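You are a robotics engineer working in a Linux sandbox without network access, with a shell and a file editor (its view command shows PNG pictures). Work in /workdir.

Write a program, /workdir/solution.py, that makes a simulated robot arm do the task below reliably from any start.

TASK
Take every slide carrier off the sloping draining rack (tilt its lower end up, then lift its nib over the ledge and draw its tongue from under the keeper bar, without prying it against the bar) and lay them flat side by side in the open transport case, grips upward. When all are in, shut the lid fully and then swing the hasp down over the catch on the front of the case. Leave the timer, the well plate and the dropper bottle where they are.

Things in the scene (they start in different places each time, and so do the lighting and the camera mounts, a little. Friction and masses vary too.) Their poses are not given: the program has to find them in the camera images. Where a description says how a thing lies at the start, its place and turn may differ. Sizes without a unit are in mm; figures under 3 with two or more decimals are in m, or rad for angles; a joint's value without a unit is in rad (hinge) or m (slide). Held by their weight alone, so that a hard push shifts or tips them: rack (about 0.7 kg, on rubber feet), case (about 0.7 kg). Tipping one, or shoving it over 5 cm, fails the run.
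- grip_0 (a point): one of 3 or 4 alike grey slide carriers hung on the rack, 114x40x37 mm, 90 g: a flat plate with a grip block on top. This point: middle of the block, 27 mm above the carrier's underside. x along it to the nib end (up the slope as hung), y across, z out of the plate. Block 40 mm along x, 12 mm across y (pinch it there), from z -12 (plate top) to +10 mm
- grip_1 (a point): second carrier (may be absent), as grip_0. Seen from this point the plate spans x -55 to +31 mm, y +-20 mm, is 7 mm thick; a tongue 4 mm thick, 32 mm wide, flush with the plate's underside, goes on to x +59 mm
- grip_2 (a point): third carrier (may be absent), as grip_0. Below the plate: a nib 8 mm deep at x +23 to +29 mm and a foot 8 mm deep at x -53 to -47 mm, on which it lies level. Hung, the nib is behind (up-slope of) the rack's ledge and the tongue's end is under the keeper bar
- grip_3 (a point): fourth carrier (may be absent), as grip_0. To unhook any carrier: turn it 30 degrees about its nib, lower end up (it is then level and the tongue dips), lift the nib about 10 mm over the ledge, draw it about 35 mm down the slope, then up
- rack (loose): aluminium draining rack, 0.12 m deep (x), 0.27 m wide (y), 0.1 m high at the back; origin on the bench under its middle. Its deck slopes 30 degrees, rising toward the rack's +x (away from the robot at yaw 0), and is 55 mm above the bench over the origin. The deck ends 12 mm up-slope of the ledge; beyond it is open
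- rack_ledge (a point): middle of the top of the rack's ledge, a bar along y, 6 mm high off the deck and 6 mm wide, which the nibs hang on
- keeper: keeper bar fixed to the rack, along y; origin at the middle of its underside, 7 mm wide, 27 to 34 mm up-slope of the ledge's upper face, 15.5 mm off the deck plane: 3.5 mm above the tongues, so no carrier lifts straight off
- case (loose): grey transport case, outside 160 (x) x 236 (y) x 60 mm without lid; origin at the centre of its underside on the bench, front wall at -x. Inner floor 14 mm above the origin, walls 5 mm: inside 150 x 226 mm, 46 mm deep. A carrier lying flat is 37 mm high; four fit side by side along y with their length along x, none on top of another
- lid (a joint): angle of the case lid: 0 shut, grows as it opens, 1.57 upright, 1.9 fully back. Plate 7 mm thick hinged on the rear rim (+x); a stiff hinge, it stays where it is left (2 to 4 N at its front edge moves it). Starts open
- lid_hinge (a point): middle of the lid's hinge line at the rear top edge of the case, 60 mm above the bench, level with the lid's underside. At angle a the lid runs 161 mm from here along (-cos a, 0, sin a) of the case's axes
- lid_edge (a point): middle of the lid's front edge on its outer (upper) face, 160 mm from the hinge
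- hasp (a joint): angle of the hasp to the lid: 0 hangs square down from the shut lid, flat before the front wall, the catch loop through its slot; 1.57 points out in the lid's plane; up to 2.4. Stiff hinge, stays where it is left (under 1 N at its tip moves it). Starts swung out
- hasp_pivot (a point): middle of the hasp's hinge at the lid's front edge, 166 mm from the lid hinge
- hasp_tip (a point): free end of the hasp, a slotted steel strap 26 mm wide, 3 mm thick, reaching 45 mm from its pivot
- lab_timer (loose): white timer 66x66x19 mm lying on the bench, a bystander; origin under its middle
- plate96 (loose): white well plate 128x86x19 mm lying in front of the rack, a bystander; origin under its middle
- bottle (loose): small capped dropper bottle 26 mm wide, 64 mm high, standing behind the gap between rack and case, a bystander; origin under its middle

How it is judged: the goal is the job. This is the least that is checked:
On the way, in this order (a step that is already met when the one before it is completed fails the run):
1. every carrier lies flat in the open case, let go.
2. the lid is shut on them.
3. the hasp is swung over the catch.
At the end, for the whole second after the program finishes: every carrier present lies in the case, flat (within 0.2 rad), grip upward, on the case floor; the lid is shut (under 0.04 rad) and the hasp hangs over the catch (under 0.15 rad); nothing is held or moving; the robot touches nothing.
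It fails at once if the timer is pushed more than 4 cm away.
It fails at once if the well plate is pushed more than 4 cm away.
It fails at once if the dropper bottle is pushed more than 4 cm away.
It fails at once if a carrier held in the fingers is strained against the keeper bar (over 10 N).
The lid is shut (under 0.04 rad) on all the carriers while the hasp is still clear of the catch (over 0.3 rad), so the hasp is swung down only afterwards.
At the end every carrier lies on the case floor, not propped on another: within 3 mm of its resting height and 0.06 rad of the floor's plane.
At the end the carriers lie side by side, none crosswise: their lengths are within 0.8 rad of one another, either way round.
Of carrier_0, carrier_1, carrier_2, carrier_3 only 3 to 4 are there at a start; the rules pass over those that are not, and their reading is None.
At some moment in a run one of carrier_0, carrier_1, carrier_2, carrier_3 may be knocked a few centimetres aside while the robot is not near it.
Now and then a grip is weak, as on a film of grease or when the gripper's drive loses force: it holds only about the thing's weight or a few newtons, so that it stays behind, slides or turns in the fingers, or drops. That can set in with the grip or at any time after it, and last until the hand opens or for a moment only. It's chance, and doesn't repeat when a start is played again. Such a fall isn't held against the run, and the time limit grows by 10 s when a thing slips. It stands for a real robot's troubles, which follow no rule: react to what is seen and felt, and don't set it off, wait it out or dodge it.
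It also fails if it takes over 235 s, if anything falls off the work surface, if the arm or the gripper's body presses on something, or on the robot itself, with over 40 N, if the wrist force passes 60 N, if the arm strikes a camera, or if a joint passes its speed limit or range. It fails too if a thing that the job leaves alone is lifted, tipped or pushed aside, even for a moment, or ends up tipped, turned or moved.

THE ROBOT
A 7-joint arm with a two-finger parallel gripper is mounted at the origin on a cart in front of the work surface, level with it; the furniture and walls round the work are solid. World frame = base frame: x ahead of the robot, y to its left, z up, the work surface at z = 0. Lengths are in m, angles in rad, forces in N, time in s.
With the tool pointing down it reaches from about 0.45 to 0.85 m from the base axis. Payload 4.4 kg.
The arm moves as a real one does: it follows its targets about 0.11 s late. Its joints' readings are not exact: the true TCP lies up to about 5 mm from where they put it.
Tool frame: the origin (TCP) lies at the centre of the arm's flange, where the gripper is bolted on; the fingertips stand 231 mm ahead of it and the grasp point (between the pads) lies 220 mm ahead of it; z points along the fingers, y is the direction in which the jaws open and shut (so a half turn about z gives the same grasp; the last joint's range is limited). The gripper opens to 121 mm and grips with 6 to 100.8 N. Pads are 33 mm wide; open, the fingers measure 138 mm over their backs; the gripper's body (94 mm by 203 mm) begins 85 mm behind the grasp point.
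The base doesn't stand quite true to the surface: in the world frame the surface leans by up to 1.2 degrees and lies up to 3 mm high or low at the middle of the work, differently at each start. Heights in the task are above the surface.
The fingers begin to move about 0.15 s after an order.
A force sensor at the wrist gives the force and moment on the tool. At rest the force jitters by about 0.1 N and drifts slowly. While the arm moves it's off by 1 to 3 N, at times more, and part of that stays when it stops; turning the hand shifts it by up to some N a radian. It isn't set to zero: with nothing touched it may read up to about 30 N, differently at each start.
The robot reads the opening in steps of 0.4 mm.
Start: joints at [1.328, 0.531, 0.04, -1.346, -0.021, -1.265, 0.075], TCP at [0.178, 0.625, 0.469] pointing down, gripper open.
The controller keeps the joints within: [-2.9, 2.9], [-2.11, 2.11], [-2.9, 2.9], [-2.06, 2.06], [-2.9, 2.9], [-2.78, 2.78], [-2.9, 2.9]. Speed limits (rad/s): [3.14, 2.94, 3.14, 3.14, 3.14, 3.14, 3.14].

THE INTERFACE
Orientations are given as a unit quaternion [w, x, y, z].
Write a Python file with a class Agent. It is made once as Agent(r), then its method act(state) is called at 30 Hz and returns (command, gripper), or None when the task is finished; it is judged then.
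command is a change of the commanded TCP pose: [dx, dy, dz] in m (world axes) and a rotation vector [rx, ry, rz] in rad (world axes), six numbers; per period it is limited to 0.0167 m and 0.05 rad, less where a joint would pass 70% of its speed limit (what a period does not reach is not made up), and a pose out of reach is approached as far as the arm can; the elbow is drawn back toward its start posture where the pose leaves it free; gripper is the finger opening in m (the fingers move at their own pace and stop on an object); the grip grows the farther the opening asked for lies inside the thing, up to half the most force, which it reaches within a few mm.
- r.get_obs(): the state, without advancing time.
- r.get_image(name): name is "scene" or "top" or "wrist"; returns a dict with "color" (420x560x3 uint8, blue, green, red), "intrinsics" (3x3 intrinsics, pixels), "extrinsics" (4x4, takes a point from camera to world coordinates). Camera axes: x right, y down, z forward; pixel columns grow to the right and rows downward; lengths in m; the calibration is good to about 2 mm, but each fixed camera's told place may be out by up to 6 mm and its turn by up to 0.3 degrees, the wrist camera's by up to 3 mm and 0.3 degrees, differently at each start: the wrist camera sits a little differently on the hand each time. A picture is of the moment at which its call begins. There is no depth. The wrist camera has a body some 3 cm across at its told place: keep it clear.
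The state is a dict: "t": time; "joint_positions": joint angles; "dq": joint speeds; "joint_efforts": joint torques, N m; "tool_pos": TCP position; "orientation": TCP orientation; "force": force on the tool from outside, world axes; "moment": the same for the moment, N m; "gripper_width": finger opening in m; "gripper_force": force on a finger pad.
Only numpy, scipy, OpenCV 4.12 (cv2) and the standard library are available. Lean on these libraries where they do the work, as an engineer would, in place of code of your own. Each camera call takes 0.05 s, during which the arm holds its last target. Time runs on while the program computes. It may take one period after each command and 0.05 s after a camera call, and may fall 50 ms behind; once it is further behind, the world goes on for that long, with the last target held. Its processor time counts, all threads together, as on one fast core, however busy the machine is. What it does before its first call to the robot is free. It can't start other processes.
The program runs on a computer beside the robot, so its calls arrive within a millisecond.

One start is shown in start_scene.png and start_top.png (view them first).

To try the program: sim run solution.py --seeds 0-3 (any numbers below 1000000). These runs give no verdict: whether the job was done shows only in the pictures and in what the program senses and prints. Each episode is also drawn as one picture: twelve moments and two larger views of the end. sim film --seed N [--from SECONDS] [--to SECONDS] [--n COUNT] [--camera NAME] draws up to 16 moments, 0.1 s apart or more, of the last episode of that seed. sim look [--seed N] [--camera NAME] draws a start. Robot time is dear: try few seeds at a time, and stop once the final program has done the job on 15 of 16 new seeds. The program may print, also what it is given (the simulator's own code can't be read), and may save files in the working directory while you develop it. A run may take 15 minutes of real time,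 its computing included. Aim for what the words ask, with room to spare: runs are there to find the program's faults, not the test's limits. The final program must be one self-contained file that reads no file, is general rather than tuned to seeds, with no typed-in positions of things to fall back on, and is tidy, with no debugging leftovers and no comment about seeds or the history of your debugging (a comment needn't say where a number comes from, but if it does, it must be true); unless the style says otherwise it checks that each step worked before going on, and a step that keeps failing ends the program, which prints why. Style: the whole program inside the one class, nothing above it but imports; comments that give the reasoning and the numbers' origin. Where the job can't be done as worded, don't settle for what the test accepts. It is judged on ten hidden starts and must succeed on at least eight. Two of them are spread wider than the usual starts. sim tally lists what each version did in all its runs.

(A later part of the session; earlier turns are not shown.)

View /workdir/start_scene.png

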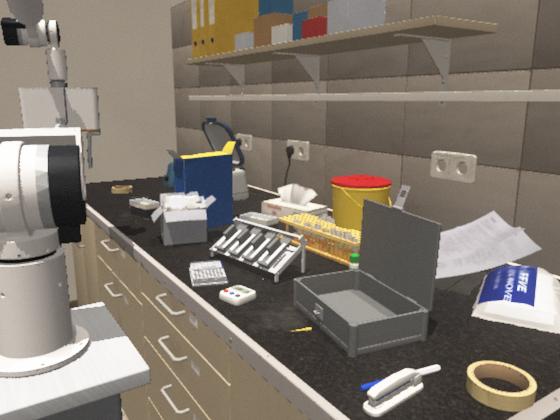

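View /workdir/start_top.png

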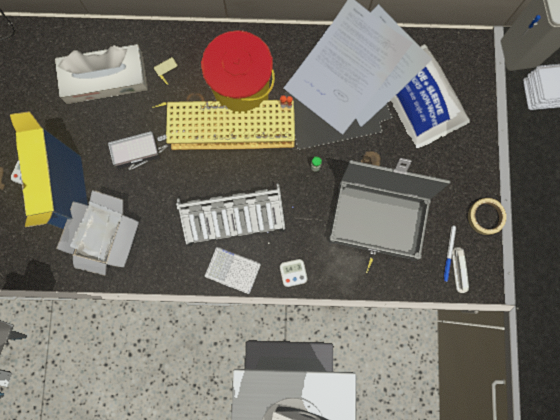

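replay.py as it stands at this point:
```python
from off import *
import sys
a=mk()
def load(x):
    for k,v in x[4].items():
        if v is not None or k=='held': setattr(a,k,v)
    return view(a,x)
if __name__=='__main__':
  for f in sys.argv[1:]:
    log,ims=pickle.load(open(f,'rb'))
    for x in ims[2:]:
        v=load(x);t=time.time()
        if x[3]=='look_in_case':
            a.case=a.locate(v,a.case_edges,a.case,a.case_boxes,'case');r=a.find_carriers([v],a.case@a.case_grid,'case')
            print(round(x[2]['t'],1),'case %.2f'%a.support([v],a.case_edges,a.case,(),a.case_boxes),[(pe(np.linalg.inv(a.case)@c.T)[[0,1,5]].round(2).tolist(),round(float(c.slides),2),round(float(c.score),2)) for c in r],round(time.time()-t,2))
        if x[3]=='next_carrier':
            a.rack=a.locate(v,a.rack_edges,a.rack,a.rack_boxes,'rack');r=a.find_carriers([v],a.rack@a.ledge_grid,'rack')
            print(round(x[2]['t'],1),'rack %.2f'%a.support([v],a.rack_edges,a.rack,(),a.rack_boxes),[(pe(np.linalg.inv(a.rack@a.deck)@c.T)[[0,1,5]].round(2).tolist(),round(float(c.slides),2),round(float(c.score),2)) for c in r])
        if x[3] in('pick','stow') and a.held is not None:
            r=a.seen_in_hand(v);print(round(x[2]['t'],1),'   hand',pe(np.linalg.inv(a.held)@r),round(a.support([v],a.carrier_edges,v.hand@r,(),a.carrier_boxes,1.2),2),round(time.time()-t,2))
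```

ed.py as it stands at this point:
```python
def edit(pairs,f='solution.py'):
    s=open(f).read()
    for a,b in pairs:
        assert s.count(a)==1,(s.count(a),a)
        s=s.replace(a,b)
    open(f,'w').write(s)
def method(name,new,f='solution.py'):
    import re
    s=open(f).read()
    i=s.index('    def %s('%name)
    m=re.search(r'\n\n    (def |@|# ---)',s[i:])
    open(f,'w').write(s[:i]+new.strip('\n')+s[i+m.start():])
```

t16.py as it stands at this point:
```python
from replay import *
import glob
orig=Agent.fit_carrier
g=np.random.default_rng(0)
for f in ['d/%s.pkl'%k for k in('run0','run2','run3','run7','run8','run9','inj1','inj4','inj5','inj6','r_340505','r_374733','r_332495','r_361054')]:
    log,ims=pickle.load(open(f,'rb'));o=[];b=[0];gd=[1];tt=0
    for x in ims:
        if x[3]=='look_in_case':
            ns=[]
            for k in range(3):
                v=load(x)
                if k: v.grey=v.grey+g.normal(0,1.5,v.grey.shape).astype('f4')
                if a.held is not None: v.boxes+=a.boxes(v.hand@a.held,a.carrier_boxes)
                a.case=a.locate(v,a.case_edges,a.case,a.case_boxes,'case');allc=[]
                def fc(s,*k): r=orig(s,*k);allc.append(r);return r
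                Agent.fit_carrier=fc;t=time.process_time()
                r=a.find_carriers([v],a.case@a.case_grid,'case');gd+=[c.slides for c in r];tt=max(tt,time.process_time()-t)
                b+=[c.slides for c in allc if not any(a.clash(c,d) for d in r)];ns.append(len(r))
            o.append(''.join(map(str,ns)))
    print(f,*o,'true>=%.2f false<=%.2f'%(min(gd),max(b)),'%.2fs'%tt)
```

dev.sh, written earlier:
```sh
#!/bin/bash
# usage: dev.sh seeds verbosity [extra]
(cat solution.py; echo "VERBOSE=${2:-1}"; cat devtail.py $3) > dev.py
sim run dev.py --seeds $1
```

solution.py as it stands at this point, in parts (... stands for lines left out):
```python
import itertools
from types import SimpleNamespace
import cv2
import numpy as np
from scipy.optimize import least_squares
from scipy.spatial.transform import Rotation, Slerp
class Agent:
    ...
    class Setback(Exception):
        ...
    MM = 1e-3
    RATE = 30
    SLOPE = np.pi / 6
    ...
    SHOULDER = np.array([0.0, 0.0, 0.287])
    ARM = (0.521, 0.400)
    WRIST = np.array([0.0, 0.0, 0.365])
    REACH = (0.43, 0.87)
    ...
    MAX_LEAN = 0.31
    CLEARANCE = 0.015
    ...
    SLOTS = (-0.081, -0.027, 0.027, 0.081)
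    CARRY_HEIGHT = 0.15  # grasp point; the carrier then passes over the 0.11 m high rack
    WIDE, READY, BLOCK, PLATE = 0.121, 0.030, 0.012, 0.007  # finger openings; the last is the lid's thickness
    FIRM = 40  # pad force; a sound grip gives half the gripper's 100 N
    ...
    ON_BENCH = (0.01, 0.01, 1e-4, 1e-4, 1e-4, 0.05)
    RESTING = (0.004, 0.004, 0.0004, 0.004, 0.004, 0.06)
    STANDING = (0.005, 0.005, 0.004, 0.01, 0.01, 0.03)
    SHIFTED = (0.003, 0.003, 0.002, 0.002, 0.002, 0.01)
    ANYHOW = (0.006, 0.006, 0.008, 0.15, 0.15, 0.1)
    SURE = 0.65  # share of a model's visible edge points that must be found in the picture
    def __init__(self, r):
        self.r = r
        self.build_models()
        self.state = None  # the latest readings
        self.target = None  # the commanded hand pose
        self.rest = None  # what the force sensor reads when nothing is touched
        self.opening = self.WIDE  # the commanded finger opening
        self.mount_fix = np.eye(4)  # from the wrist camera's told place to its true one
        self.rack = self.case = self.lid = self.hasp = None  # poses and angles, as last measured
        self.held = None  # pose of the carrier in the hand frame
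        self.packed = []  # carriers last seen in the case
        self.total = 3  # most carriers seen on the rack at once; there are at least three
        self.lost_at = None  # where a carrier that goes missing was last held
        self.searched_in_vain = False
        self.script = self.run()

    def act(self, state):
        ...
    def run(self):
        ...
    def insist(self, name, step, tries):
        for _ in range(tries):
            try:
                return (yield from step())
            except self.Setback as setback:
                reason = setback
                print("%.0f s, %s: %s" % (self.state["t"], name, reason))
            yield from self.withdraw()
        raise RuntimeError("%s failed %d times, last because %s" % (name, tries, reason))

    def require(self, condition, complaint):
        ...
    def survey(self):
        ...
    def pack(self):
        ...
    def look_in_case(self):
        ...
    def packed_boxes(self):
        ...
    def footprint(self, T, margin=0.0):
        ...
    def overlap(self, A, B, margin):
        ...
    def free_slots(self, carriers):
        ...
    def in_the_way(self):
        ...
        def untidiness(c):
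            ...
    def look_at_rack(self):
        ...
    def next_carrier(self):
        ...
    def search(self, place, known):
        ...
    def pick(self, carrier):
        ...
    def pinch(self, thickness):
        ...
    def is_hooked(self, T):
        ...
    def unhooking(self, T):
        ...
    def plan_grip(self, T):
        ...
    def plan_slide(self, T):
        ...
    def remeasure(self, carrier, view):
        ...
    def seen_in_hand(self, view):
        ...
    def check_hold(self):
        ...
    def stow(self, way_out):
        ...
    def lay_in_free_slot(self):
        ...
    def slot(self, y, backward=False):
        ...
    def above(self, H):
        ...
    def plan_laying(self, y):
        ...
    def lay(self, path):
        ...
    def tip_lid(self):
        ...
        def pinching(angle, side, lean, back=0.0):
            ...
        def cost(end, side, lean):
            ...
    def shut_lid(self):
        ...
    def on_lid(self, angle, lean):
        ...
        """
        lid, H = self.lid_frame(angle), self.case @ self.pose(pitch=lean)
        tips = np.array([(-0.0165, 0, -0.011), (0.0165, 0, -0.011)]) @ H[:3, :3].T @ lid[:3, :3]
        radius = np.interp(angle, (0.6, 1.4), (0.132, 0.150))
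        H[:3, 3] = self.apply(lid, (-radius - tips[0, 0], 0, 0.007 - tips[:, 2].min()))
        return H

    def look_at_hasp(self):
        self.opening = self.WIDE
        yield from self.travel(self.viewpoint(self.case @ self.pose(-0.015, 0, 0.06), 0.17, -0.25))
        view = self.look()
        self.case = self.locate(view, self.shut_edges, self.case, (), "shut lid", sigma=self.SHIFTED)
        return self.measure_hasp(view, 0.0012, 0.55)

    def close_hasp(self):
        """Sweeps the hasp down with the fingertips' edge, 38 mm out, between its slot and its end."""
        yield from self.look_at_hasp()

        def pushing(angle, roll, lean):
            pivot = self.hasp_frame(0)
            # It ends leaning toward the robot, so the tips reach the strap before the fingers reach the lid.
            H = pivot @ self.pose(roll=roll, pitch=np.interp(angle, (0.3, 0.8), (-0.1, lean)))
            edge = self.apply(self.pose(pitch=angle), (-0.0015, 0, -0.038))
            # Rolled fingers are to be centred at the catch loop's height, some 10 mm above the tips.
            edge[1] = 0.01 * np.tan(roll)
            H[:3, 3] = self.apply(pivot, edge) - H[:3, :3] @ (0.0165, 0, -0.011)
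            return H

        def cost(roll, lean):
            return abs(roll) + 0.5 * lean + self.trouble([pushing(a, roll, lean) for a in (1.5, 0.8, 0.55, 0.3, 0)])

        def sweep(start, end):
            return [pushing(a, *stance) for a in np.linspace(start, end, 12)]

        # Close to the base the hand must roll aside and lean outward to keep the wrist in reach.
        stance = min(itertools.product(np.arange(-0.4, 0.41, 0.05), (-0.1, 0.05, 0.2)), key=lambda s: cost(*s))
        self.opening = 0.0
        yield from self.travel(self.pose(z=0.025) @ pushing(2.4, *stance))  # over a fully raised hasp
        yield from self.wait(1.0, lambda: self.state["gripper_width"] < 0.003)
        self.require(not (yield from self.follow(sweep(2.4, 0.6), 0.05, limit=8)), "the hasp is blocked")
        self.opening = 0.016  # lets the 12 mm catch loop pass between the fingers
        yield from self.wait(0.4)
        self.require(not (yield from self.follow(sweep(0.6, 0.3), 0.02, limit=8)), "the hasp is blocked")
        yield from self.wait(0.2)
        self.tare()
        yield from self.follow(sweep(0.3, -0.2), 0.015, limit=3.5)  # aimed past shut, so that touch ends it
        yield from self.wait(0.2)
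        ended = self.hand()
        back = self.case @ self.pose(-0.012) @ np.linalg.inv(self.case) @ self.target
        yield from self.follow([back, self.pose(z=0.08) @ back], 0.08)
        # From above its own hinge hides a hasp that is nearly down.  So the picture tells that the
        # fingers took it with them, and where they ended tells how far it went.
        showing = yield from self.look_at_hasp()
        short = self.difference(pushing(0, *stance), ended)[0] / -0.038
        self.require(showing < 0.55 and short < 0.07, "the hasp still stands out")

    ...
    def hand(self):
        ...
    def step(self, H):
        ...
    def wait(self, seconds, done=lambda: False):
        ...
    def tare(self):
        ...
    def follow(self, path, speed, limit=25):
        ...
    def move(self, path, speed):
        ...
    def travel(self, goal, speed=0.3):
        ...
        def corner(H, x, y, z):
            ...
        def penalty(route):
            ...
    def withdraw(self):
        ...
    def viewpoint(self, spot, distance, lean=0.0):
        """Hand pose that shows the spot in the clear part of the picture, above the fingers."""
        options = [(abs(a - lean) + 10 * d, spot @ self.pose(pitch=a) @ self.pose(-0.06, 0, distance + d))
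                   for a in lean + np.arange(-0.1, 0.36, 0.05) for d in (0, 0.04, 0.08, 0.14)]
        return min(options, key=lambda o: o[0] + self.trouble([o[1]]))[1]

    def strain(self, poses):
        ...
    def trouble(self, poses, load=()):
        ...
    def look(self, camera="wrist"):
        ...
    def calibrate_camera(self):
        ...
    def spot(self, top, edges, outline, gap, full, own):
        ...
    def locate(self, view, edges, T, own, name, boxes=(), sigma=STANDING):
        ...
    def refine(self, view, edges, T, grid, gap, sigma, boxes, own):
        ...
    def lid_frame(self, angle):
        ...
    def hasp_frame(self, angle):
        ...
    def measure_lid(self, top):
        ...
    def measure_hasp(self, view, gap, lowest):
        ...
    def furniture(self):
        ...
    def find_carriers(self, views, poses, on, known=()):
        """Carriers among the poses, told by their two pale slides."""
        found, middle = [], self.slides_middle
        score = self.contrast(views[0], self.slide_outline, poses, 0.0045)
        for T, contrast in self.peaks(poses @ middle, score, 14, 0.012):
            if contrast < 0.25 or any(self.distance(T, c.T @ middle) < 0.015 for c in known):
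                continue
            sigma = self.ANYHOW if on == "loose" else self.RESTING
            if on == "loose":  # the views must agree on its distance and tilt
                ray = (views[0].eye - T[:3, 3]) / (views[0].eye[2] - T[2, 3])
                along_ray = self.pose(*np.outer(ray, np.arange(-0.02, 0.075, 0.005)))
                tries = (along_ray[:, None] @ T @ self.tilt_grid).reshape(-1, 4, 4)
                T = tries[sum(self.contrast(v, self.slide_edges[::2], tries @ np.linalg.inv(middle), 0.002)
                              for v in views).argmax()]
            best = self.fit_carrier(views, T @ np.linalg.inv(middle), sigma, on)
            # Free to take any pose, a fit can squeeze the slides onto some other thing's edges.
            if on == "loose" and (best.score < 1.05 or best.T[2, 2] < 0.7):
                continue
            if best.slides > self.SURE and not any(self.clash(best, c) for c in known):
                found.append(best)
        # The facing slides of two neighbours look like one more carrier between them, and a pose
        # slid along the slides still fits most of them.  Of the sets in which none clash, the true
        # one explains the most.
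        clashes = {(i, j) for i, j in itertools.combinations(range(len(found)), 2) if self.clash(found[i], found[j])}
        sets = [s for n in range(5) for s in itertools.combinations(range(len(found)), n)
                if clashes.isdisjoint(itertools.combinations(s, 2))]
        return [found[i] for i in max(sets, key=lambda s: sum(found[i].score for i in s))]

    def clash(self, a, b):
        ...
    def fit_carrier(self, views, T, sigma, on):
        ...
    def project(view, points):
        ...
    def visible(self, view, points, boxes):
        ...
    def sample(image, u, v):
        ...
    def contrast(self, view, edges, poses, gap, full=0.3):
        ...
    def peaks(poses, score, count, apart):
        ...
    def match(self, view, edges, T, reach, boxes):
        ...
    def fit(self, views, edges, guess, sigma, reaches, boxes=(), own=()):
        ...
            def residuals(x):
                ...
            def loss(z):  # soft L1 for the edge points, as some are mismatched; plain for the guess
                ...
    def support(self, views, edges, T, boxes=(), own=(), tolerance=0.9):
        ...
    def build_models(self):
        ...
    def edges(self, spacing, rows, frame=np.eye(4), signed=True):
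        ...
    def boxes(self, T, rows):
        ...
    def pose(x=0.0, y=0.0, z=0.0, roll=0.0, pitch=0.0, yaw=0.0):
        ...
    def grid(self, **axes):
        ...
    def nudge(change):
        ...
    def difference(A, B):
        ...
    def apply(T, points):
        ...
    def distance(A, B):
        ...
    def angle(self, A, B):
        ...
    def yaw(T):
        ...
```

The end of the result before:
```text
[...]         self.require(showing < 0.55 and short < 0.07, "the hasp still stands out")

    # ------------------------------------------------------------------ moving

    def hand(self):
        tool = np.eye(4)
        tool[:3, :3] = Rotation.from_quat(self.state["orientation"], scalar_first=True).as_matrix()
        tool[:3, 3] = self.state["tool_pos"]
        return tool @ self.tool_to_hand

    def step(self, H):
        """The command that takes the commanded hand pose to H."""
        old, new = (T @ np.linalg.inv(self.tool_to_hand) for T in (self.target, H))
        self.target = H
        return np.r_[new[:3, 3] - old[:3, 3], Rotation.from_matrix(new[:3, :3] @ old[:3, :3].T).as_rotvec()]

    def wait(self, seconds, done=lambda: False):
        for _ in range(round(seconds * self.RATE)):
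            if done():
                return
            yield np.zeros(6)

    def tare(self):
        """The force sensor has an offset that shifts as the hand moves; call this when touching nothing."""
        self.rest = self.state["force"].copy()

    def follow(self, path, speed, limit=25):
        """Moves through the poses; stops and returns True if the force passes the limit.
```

```bash
cd /workdir && md5sum solution.py && sim run solution.py --seeds 300-303
```

```text
2dd69ff7a928ae64b403c79a55689c9e  solution.py
seed 300: ran (115.83 s, 5.35 s of it while the program computed)
  peaks (forces smoothed over 0.04 s; joint_speed as a share of its limit): {'wrist_N': 15.77, 'joint_speed': 0.4}
  printed:
    Done: 3 carriers packed, lid shut, hasp over the catch.
seed 301: ran (117.12 s, 5.37 s of it while the program computed)
  peaks (forces smoothed over 0.04 s; joint_speed as a share of its limit): {'wrist_N': 13.63, 'joint_speed': 0.38}
  printed:
    Done: 3 carriers packed, lid shut, hasp over the catch.
seed 302: ran (111.58 s, 8.0 s of it while the program computed)
  peaks (forces smoothed over 0.04 s; joint_speed as a share of its limit): {'wrist_N': 14.7, 'joint_speed': 0.39}
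  printed:
    59 s, packing the carriers: there seem to be more than four carriers
    66 s, packing the carriers: there seem to be more than four carriers
    73 s, packing the carriers: there seem to be more than four carriers
    80 s, packing the carriers: there seem to be more than four carriers
    88 s, packing the carriers: there seem to be more than four carriers
    95 s, packing the carriers: there seem to be more than four carriers
    102 s, packing the carriers: there seem to be more than four carriers
    109 s, packing the carriers: there seem to be more than four carriers
    Stopped: packing the carriers failed 8 times, last because there seem to be more than four carriers
seed 303: ran (152.35 s, 5.65 s of it while the program computed)
  peaks (forces smoothed over 0.04 s; joint_speed as a share of its limit): {'wrist_N': 13.76, 'joint_speed': 0.34}
  printed:
    41 s, packing the carriers: the carrier did not tilt freely in a firm grip
    77 s: the grip feels weak, gripping again
    Done: 4 carriers packed, lid shut, hasp over the catch.
seed 300 drawn, picture: /workdir/pics/film_50_300.png
seed 301 drawn, picture: /workdir/pics/film_50_301.png
seed 302 drawn, picture: /workdir/pics/film_50_302.png
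seed 303 drawn, picture: /workdir/pics/film_50_303.png
4 run
```

View /workdir/pics/film_50_302.png

```bash
cd /workdir && cat > stop.py <<'E'

Dev=Agent
class Agent(Dev):
    def require(s,c,m):
        if not c: raise RuntimeError(m)
    def tip_lid(s): raise RuntimeError('enough')
E
./dev.sh 302 1 stop.py
```

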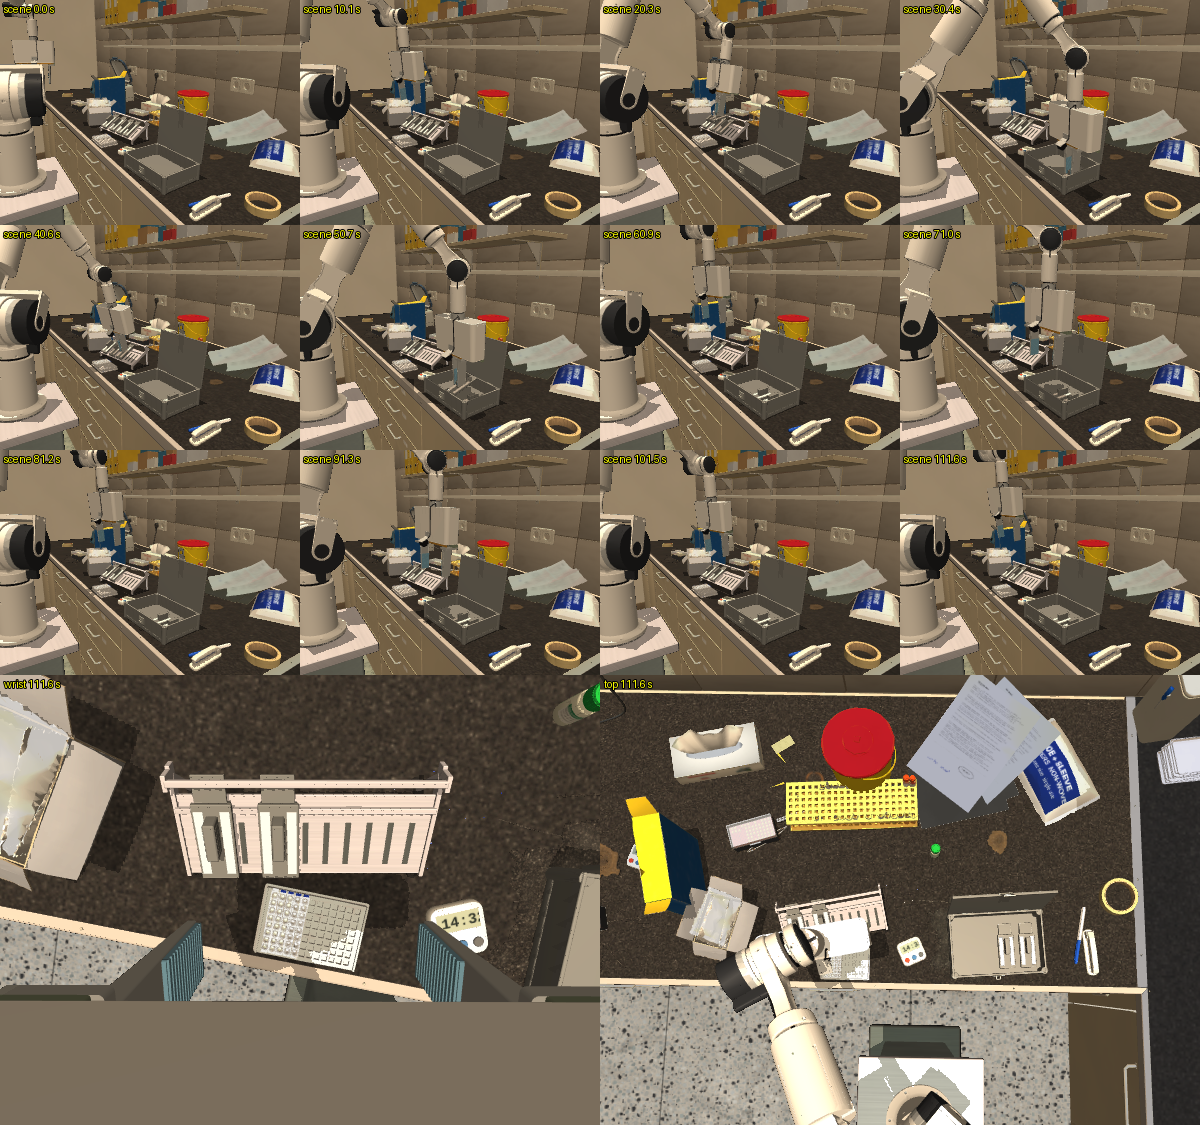

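```text
seed 302: ran (60.52 s, 4.03 s of it while the program computed)
  peaks (forces smoothed over 0.04 s; joint_speed as a share of its limit): {'wrist_N': 14.17, 'joint_speed': 0.39}
  printed:
    0.1 lid 0.000 -> 1.655
    0.1 hasp 1.18 shows 0.46 case [ 447.792 -188.104    0.004   -0.      -0.       0.076]
    2.9 found rack [-22.634 -31.261  -0.002] 1.00 1.46 | [-22.62   26.557  -0.001] 1.00 1.44 | [-22.798 -81.058  -0.004] 1.00 1.45 | [-22.71   91.8     0.003] 1.00 1.48
    2.9 rack [514.241 230.715  -1.904  -0.002   0.003   0.196] case [ 447.792 -188.104    0.004   -0.      -0.       0.076] lid 1.65 hasp 1.18
    6.3 found case 
    8.9 found rack [-22.618 -31.373  -0.004] 1.00 1.46 | [-22.563  26.501   0.   ] 1.00 1.47 | [-22.558  91.723   0.004] 1.00 1.47 | [-22.656 -81.11   -0.005] 1.00 1.48
    24.7 lay [-13.965 -80.96   47.096  -0.      0.      0.   ] trouble 0.00 held [ 7.396 -0.033 -4.248 -0.    -0.275  0.001]
    32.7 found case [ -8.9   -80.585  -0.005] 1.00 1.41
    35.4 found rack [-22.909 -31.145  -0.001] 1.00 1.48 | [-22.842  26.704  -0.   ] 0.99 1.46 | [-22.825  91.892   0.002] 1.00 1.47
    48.9 lay [-12.97  -27.033  47.058   0.     -0.05    0.   ] trouble 0.00 held [ 6.318  0.007 -4.636  0.001 -0.251 -0.005]
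    56.3 found case [ -8.765 -80.548  -0.004] 1.00 1.41 | [ -8.442 -26.797  -0.002] 1.00 1.38
    58.9 found rack [-22.981  91.831   0.002] 1.00 1.46 | [-22.576   0.682   0.   ] 0.65 0.78 | [-22.754  52.556  -0.001] 0.86 0.95
    Stopped: there seem to be more than four carriers
    d/r_327092.pkl t=58.9
seed 302 drawn, picture: /workdir/pics/film_51_302.png
1 run
```

```bash
cd /workdir && cat > t23.py <<'E'
from replay import *
import glob
from multiprocessing import Pool
orig=Agent.fit_carrier
def one(f):
    log,ims=pickle.load(open(f,'rb'));out=[]
    for x in ims:
        if x[3] in('look_in_case','look_at_rack','next_carrier') and x[0]=='wrist' and x[4]['case'] is not None:
            v=load(x);allc=[]
            def fc(s,*k): r=orig(s,*k);allc.append(r);return r
            Agent.fit_carrier=fc
            try:
              if x[3]=='look_in_case':
                if a.held is not None: v.boxes+=a.boxes(v.hand@a.held,a.carrier_boxes)
                a.case=a.locate(v,a.case_edges,a.case,a.case_boxes,'case');r=a.find_carriers([v],a.case@a.case_grid,'case');on='case'
              else:
                a.rack=a.locate(v,a.rack_edges,a.rack,a.rack_boxes,'rack');r=a.find_carriers([v],a.rack@a.ledge_grid,'rack');on='rack'
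            except Agent.Setback: continue
            for c in allc:
                kind='true' if any(c is d for d in r) else 'dup' if any(a.distance(c.T,d.T)<.003 for d in r) else 'clash' if any(a.clash(c,d) for d in r) else 'free'
                out.append((f,x[2]['t'],on,kind,c.slides,c.score,a.support([v],a.slide_ends,c.T,a.furniture(),a.carrier_boxes,1.1)))
    return out
with Pool(4) as p: R=sum(p.map(one,sorted(glob.glob('d/r_*.pkl')+glob.glob('d/run*.pkl')+glob.glob('d/inj*.pkl'))),[])
for on in('rack','case'):
    for kind in('true','clash','free'):
        S=[r for r in R if r[2]==on and r[3]==kind];S.sort(key=lambda r:r[5],reverse=kind!='true')
        print(on,kind,len(S),' '.join('%.2f/%.2f/%.1f'%r[4:] for r in S[:14]))
        if kind=='true': print('     ',[(r[0],round(r[1])) for r in S[:5]])
E
python3 t23.py
```

```text
rack true 360 0.65/0.78/0.5 0.68/0.81/0.8 0.68/0.81/0.8 0.84/0.88/0.8 0.84/0.88/0.8 0.86/0.95/0.5 0.92/1.28/1.0 0.99/1.32/1.0 0.99/1.32/1.0 0.98/1.33/1.0 0.98/1.33/1.0 0.91/1.33/1.0 0.91/1.33/1.0 0.92/1.33/1.0
      [('d/r_327092.pkl', 59), ('d/r_349593.pkl', 56), ('d/run9.pkl', 56), ('d/r_349593.pkl', 56), ('d/run9.pkl', 56)]
rack clash 523 1.00/1.46/1.0 1.00/1.44/1.0 1.00/1.44/1.0 0.99/1.10/1.0 0.90/1.09/1.0 0.91/1.08/1.0 0.91/1.08/1.0 1.00/1.08/1.0 1.00/1.08/1.0 1.00/1.08/1.0 1.00/1.08/1.0 1.00/1.08/1.0 1.00/1.08/1.0 1.00/1.07/1.0
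rack free 872 0.52/0.73/1.0 0.52/0.73/1.0 0.52/0.73/1.0 0.52/0.73/1.0 0.58/0.72/0.9 0.57/0.72/1.0 0.50/0.71/1.0 0.50/0.71/1.0 0.52/0.71/1.0 0.54/0.71/1.0 0.54/0.71/1.0 0.48/0.70/0.4 0.45/0.70/0.1 0.45/0.70/0.1
case true 289 0.80/1.08/0.8 0.80/1.08/0.8 0.83/1.14/1.0 0.83/1.14/1.0 0.86/1.15/0.6 0.86/1.15/0.6 0.89/1.16/0.5 0.89/1.16/0.5 0.90/1.17/0.5 0.90/1.17/0.5 0.81/1.17/0.6 0.84/1.22/1.0 1.00/1.22/1.0 0.84/1.22/0.9
      [('d/r_327326.pkl', 30), ('d/run3.pkl', 30), ('d/r_327326.pkl', 54), ('d/run3.pkl', 54), ('d/r_336341.pkl', 102)]
case clash 1428 0.96/1.27/1.0 0.94/1.19/1.0 0.94/1.18/1.0 0.89/1.16/0.4 0.89/1.15/0.4 0.87/1.13/0.5 0.87/1.13/0.5 0.79/1.10/0.5 0.79/1.10/0.0 0.84/1.10/0.4 0.84/1.10/0.4 0.84/1.10/0.4 0.84/1.10/0.4 0.86/1.09/0.4
case free 715 0.50/0.62/0.2 0.52/0.61/0.6 0.48/0.58/0.2 0.50/0.58/0.5 0.47/0.55/0.4 0.44/0.54/0.5 0.42/0.53/0.4 0.42/0.53/0.4 0.41/0.51/0.4 0.41/0.51/0.4 0.38/0.43/0.2 0.38/0.43/0.2 0.31/0.42/0.5 0.36/0.41/0.5
```

```bash
cd /workdir && python3 - <<'E'
from ed import *
edit([
("""        # The facing slides of two neighbours look like one more carrier between them, and a pose
        # slid along the slides still fits most of them.  Of the sets in which none clash, the true
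        # one explains the most.
""","""        # The facing slides of two neighbours look like one more carrier between them, and a pose
        # slid along the slides, or across by one slide, still fits in part.  Of the sets in which
        # none clash, the true one explains the most.  Only what a score has over 0.85 counts, or two
        # part fits would outvote a whole one: in wrist pictures real carriers scored 1.08 to 1.5.
"""),
("sum(found[i].score for i in s)","sum(found[i].score - 0.85 for i in s)"),
("""        for _ in range(tries):
            try:
""","""        for attempt in range(tries):
            self.aside = (0.0, 0.025, -0.025)[attempt % 3]
            try:
"""),
("""        self.lost_at = None  # where""","""        self.aside = 0.0  # each new try looks from another side, in case the light played a trick
        self.lost_at = None  # where"""),
("self.pose(-0.06, 0, distance + d))","self.pose(-0.06, self.aside, distance + d))"),
])
E
awk 'length>120{print FNR": "length}' solution.py; python3 t23.py; python3 t16.py
```

```text
rack true 357 0.92/1.28/1.0 0.99/1.32/1.0 0.99/1.32/1.0 0.98/1.33/1.0 0.98/1.33/1.0 0.91/1.33/1.0 0.91/1.33/1.0 0.92/1.33/1.0 0.92/1.33/1.0 1.00/1.34/1.0 1.00/1.34/1.0 0.99/1.34/0.9 1.00/1.34/1.0 1.00/1.34/1.0
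      [('d/run1.pkl', 43), ('d/r_363519.pkl', 39), ('d/r_363519.pkl', 12), ('d/run1.pkl', 76), ('d/run1.pkl', 87)]
rack clash 523 0.99/1.10/1.0 0.90/1.09/1.0 0.91/1.08/1.0 0.91/1.08/1.0 1.00/1.08/1.0 1.00/1.08/1.0 1.00/1.08/1.0 1.00/1.08/1.0 1.00/1.08/1.0 1.00/1.08/1.0 1.00/1.07/1.0 0.99/1.07/1.0 0.98/1.06/1.0 0.90/1.06/0.8
rack free 875 0.52/0.73/1.0 0.52/0.73/1.0 0.52/0.73/1.0 0.52/0.73/1.0 0.58/0.72/0.9 0.57/0.72/1.0 0.50/0.71/1.0 0.50/0.71/1.0 0.52/0.71/1.0 0.54/0.71/1.0 0.54/0.71/1.0 0.48/0.70/0.4 0.45/0.70/0.1 0.45/0.70/0.1
case true 289 0.80/1.08/0.8 0.80/1.08/0.8 0.83/1.14/1.0 0.83/1.14/1.0 0.86/1.15/0.6 0.86/1.15/0.6 0.89/1.16/0.5 0.89/1.16/0.5 0.90/1.17/0.5 0.90/1.17/0.5 0.81/1.17/0.6 0.84/1.22/1.0 1.00/1.22/1.0 0.84/1.22/0.9
      [('d/r_327326.pkl', 30), ('d/run3.pkl', 30), ('d/r_327326.pkl', 54), ('d/run3.pkl', 54), ('d/r_336341.pkl', 102)]
case clash 1428 0.96/1.27/1.0 0.94/1.19/1.0 0.94/1.18/1.0 0.89/1.16/0.4 0.89/1.15/0.4 0.87/1.13/0.5 0.87/1.13/0.5 0.79/1.10/0.5 0.79/1.10/0.0 0.84/1.10/0.4 0.84/1.10/0.4 0.84/1.10/0.4 0.84/1.10/0.4 0.86/1.09/0.4
case free 715 0.50/0.62/0.2 0.52/0.61/0.6 0.48/0.58/0.2 0.50/0.58/0.5 0.47/0.55/0.4 0.44/0.54/0.5 0.42/0.53/0.4 0.42/0.53/0.4 0.41/0.51/0.4 0.41/0.51/0.4 0.38/0.43/0.2 0.38/0.43/0.2 0.31/0.42/0.5 0.36/0.41/0.5
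d/run0.pkl 000 111 111 222 333 true>=0.98 false<=0.32 0.61s
d/run2.pkl 000 111 222 333 444 true>=0.84 false<=0.33 0.61s
d/run3.pkl 000 111 222 333 444 true>=0.79 false<=0.28 0.61s
d/run7.pkl 000 111 222 333 true>=1.00 false<=0.31 0.61s
d/run8.pkl 000 111 222 222 333 true>=0.94 false<=0.16 0.62s
d/run9.pkl 000 111 222 333 444 true>=0.98 false<=0.33 0.63s
d/inj1.pkl 000 000 111 222 222 222 333 true>=0.91 false<=0.43 0.61s
d/inj4.pkl 000 000 111 222 222 222 333 444 true>=0.99 false<=0.30 0.62s
d/inj5.pkl 000 000 000 111 222 222 222 333 true>=0.80 false<=0.26 0.61s
d/inj6.pkl 000 000 000 111 111 111 222 222 222 222 222 222 333 true>=0.89 false<=0.38 0.63s
d/r_340505.pkl 000 111 true>=1.00 false<=0.31 0.60s
d/r_374733.pkl 000 111 222 333 333 333 444 true>=1.00 false<=0.30 0.61s
d/r_332495.pkl 000 111 222 333 true>=0.84 false<=0.30 0.60s
d/r_361054.pkl 000 000 000 111 111 111 222 222 222 222 222 222 333 true>=0.89 false<=0.38 0.63s
```

```bash
cd /workdir && python3 - <<'E'
import cv2,numpy as np,pickle
r=[]
for i in range(40):
    im=cv2.imread('pics/look_%d.png'%(i+9)).mean(2);r.append((round(float(np.percentile(im[215:255,350:420],80))),200+i))
print(sorted(r))
for f in('r_327326','r_336341'):
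    im=[x for x in pickle.load(open(f'd/{f}.pkl','rb'))[1] if x[0]=='top'][0][1]['color'].mean(2);print(f,np.percentile(im[195:255,350:420],80))
E
```

```bash
cd /workdir && sim film --seed 303 --from 37 --to 42.5 --n 12 --camera wrist
```

```text
[(105, 205), (141, 233), (142, 203), (142, 209), (144, 229), (145, 217), (146, 218), (146, 220), (146, 221), (147, 223), (149, 207), (152, 224), (152, 227), (153, 206), (153, 222), (153, 237), (154, 211), (154, 212), (154, 238), (155, 234), (156, 235), (157, 225), (160, 226), (161, 202), (162, 216), (164, 200), (164, 204), (166, 208), (167, 230), (168, 219), (168, 231), (170, 213), (170, 228), (173, 232), (175, 201), (176, 210), (177, 239), (179, 214), (180, 215), (190, 236)]
r_327326 185.0
r_336341 151.33333333333334
```

```text
picture: /workdir/pics/part_6_303.png
```

View /workdir/pics/part_6_303.png

```bash
cd /workdir && ./dev.sh 205,215,236,302 1 far.py | grep -v "    case \|follow tip\|pinch at\| lay "
```

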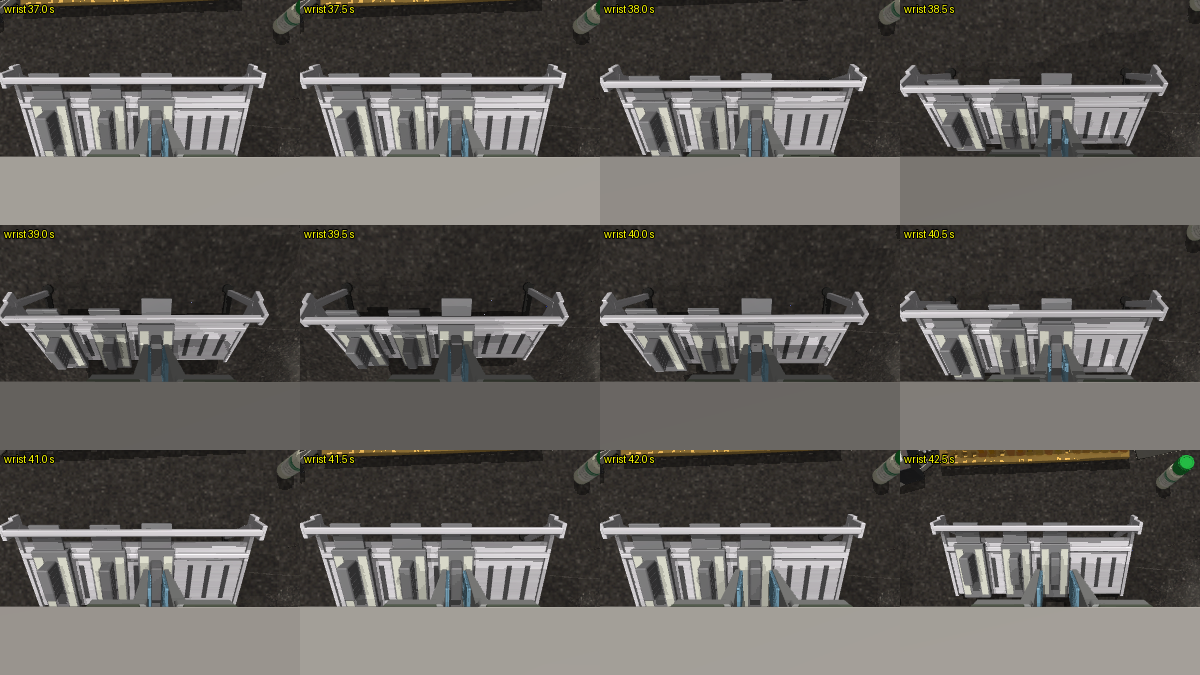

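```text
seed 205: ran (116.09 s, 5.78 s of it while the program computed)
  peaks (forces smoothed over 0.04 s; joint_speed as a share of its limit): {'wrist_N': 13.29, 'joint_speed': 0.38}
  printed:
    0.1 lid 0.000 -> 1.580
    0.1 hasp 1.98 shows 0.95 case [ 557.645 -259.761    0.005   -0.      -0.      -0.146]
    3.3 found rack [-22.803  34.023  -0.004] 1.00 1.47 | [-22.984 -81.119  -0.002] 1.00 1.46 | [-22.816 -29.496  -0.003] 0.99 1.45
    3.3 rack [589.891  99.553  -1.09   -0.001   0.003  -0.187] case [ 557.645 -259.761    0.005   -0.      -0.      -0.146] lid 1.58 hasp 1.98
    6.6 found case 
    8.9 found rack [-22.709  34.17   -0.003] 1.00 1.46 | [-22.945 -81.008  -0.003] 1.00 1.46 | [-22.895 -29.385  -0.003] 0.99 1.47
    29.7 found case [ -9.06  -81.079  -0.006] 1.00 1.39
    32.6 found rack [-22.784 -29.671  -0.004] 0.97 1.42 | [-22.675  33.906  -0.005] 1.00 1.45
    46.5 found case [ 14.34  -89.858   0.014] 1.00 1.48
    55.6 found case [ 14.464 -90.29    0.014] 1.00 1.40 | [ -9.151 -28.228  -0.003] 1.00 1.40
    58.5 found rack [-22.662  33.737  -0.006] 1.00 1.47
    78.0 found case [ 14.557 -90.362   0.011] 1.00 1.34 | [ -9.101 -28.215  -0.004] 1.00 1.43 | [-9.346 26.873 -0.003] 1.00 1.42
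    80.9 found rack 
    83.0 found loose 
    105.3 shut lid support 0.93 seen 86 86
    105.3 hasp 1.57 shows 1.00 case [ 550.662 -258.845   -0.142    0.005   -0.003   -0.15 ]
    114.6 shut lid support 0.93 seen 86 86
    114.6 hasp 0.55 shows 0.11 case [ 553.1   -258.711    0.079    0.005   -0.003   -0.153]
    Done: 3 carriers packed, lid shut, hasp over the catch.
    d/r_323022.pkl t=114.6
seed 215: ran (119.87 s, 5.32 s of it while the program computed)
  peaks (forces smoothed over 0.04 s; joint_speed as a share of its limit): {'wrist_N': 14.98, 'joint_speed': 0.37}
  printed:
    0.1 lid 0.000 -> 1.627
    0.1 hasp 1.56 shows 0.54 case [ 540.554 -236.302    0.       0.       0.       0.027]
    3.1 found rack [-23.014 -32.177  -0.001] 0.97 1.40 | [-22.914  32.348   0.002] 1.00 1.34 | [-23.05   90.653   0.001] 0.99 1.42
    3.1 rack [561.1   170.401  -2.681  -0.002   0.03    0.184] case [ 540.554 -236.302    0.       0.       0.       0.027] lid 1.63 hasp 1.56
    6.7 found case 
    9.2 found rack [-23.083 -32.163  -0.002] 0.97 1.40 | [-23.034  32.44    0.002] 1.00 1.38 | [-23.045  90.755   0.003] 0.99 1.41
    30.4 found case [ -8.514 -80.095  -0.006] 1.00 1.33
    33.4 found rack [-22.955  32.387   0.002] 1.00 1.38 | [-22.957  90.753   0.004] 0.99 1.42
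    54.2 found case [ -8.487 -80.141  -0.006] 0.99 1.33 | [ -9.072 -26.567  -0.001] 0.99 1.40
    57.1 found rack [-22.989  90.667   0.003] 0.99 1.41
    71.8 found case [ -6.763 -92.39   -0.014] 0.95 1.31 | [ -8.713 -26.106  -0.008] 1.00 1.34
    80.7 found case [ -6.877 -92.319   0.004] 0.89 1.27 | [ -9.235 -26.303  -0.002] 0.97 1.38 | [-9.458 26.878  0.003] 1.00 1.34
    83.6 found rack 
    86.2 found loose 
    108.7 shut lid support 0.92 seen 86 86
    108.7 hasp 1.47 shows 1.00 case [ 534.479 -239.022    2.77     0.001    0.03     0.028]
    118.4 shut lid support 0.92 seen 86 86
    118.4 hasp 0.61 shows 0.11 case [ 540.306 -238.435    2.921    0.001    0.03     0.027]
    Done: 3 carriers packed, lid shut, hasp over the catch.
    d/r_370360.pkl t=118.4
seed 236: ran (153.15 s, 6.43 s of it while the program computed)
  peaks (forces smoothed over 0.04 s; joint_speed as a share of its limit): {'wrist_N': 21.49, 'joint_speed': 0.38}
  printed:
    0.1 lid 0.000 -> 1.475
    0.1 hasp 1.50 shows 0.27 case [ 500.954 -172.13     0.001   -0.      -0.       0.03 ]
    3.7 found rack [-22.607  27.297  -0.003] 1.00 1.41 | [-22.732 -32.849  -0.005] 1.00 1.46 | [-22.652  87.302  -0.001] 1.00 1.50 | [-22.668 -83.268  -0.007] 1.00 1.48
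    3.7 rack [542.18  164.148   0.934   0.003   0.008   0.031] case [ 500.954 -172.13     0.001   -0.      -0.       0.03 ] lid 1.47 hasp 1.50
    6.7 found case 
    8.9 found rack [-22.904 -32.622  -0.005] 1.00 1.46 | [-22.963  27.566  -0.003] 1.00 1.43 | [-22.922  87.485   0.001] 1.00 1.49 | [-22.913 -83.111  -0.007] 1.00 1.48
    30.3 found case [ -8.865 -79.934  -0.004] 1.00 1.39
    33.0 found rack [-22.618 -32.268  -0.002] 1.00 1.46 | [-22.663  27.919  -0.   ] 1.00 1.42 | [-22.703  87.72    0.002] 1.00 1.48
    47.0 found case [ 12.429 -44.36   -0.13 ] 1.00 1.37
    56.7 found case [ 12.27  -43.874  -0.128] 1.00 1.41 | [-7.639 27.019 -0.001] 0.99 1.39
    72.6 found case [ -9.812 -80.224  -0.008] 1.00 1.41 | [-7.74  27.052 -0.002] 0.99 1.42
    74.8 found rack [-22.85   27.983  -0.   ] 1.00 1.44 | [-22.782  87.732   0.002] 1.00 1.49
    95.0 found case [ -9.935 -80.119  -0.009] 1.00 1.39 | [ -9.065 -26.378  -0.005] 1.00 1.43 | [-7.77  27.118 -0.002] 1.00 1.41
    97.2 found rack [-22.828  87.692   0.002] 1.00 1.48
    117.1 found case [ -9.664 -80.162  -0.007] 1.00 1.42 | [ -9.058 -26.5    -0.002] 1.00 1.42 | [-7.766 26.999 -0.005] 1.00 1.40 | [-9.361 81.955  0.001] 0.98 1.41
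    119.2 found rack 
    140.2 shut lid support 0.91 seen 86 86
    140.2 hasp 1.55 shows 0.98 case [ 493.077 -168.445   -0.719    0.02    -0.002    0.034]
    151.6 shut lid support 0.92 seen 86 86
    151.6 hasp 0.75 shows 0.18 case [ 498.347 -167.328   -0.25     0.02    -0.002    0.037]
    Done: 4 carriers packed, lid shut, hasp over the catch.
    d/r_337084.pkl t=151.6
seed 302: ran (142.4 s, 6.08 s of it while the program computed)
  peaks (forces smoothed over 0.04 s; joint_speed as a share of its limit): {'wrist_N': 22.13, 'joint_speed': 0.39}
  printed:
    0.1 lid 0.000 -> 1.655
    0.1 hasp 1.18 shows 0.46 case [ 447.792 -188.104    0.004   -0.      -0.       0.076]
    2.9 found rack [-22.643 -31.306  -0.002] 1.00 1.47 | [-22.627  26.509  -0.001] 1.00 1.44 | [-22.813 -81.095  -0.004] 1.00 1.45 | [-22.713  91.746   0.003] 1.00 1.48
    2.9 rack [514.283 230.713  -1.896  -0.003   0.002   0.196] case [ 447.792 -188.104    0.004   -0.      -0.       0.076] lid 1.65 hasp 1.18
    6.2 found case 
    8.9 found rack [-22.638 -31.375  -0.003] 1.00 1.47 | [-22.611  26.485  -0.   ] 1.00 1.49 | [-22.543  91.672   0.002] 1.00 1.46 | [-22.693 -81.145  -0.005] 1.00 1.48
    31.7 found case [ -6.66  -80.335  -0.007] 1.00 1.43
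    34.3 found rack [-22.903 -31.123  -0.001] 1.00 1.49 | [-22.846  26.731   0.   ] 1.00 1.46 | [-22.836  91.891   0.002] 1.00 1.46
    55.2 found case [ -6.61  -80.295  -0.004] 1.00 1.44 | [ -8.417 -26.902  -0.003] 1.00 1.41
    57.9 found rack [-22.863  26.693   0.001] 1.00 1.46 | [-22.92   91.823   0.002] 1.00 1.47
    79.2 found case [ -6.683 -80.331  -0.007] 1.00 1.41 | [ -8.384 -26.913  -0.004] 1.00 1.41 | [-8.811 26.766 -0.007] 1.00 1.37
    82.0 found rack [-22.836  91.857  -0.   ] 1.00 1.47
    103.3 found case [ -6.619 -80.292  -0.005] 1.00 1.47 | [ -8.364 -26.859  -0.003] 1.00 1.44 | [-8.76  26.766 -0.007] 1.00 1.34 | [-8.55  81.707  0.002] 1.00 1.43
    106.6 found rack 
    128.9 shut lid support 0.91 seen 86 86
    128.9 hasp 1.25 shows 0.55 case [ 432.662 -186.218   -1.247    0.006   -0.005    0.072]
    140.9 shut lid support 0.92 seen 86 86
    140.9 hasp 1.27 shows 0.20 case [ 436.707 -185.14    -1.079    0.006   -0.006    0.073]
    Done: 4 carriers packed, lid shut, hasp over the catch.
    d/r_327092.pkl t=140.9
seed 205 drawn, picture: /workdir/pics/film_55_205.png
seed 215 drawn, picture: /workdir/pics/film_55_215.png
seed 236 drawn, picture: /workdir/pics/film_55_236.png
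seed 302 drawn, picture: /workdir/pics/film_55_302.png
4 run
```

```bash
cd /workdir && python3 - <<'E'
from ed import *
edit([("sweep(0.3, -0.2)","sweep(0.3, -0.13)")])
E
cat > t24.py <<'E'
from replay import *
T=[]
for f in('r_323022','r_370360','r_337084','r_327092','r_364009','r_341599'):
    log,ims=pickle.load(open(f'd/{f}.pkl','rb'));x=[x for x in ims if x[0]=='scene'][-1];v=load(x)
    u=a.project(v,a.apply(a.case,[(-.086,0,.04)]))[0].round().astype(int)
    A=cv2.resize(np.clip(v.colour[u[1]-22:u[1]+22,u[0]-25:u[0]+25]*1.8,0,255).astype('u1'),(300,264),interpolation=cv2.INTER_CUBIC)
    x=[x for x in ims if x[3]=='look_at_hasp'][-1];v=load(x);u=a.project(v,a.apply(a.case,[(-.086,0,.05)]))[0].round().astype(int)
    B=cv2.resize(v.colour[u[1]-22:u[1]+22,u[0]-25:u[0]+25].astype('u1'),(300,264),interpolation=cv2.INTER_CUBIC)
    T.append(np.vstack([A,B]))
cv2.imwrite('m.png',np.hstack(T))
E
python3 t24.py
```

View /workdir/m.png

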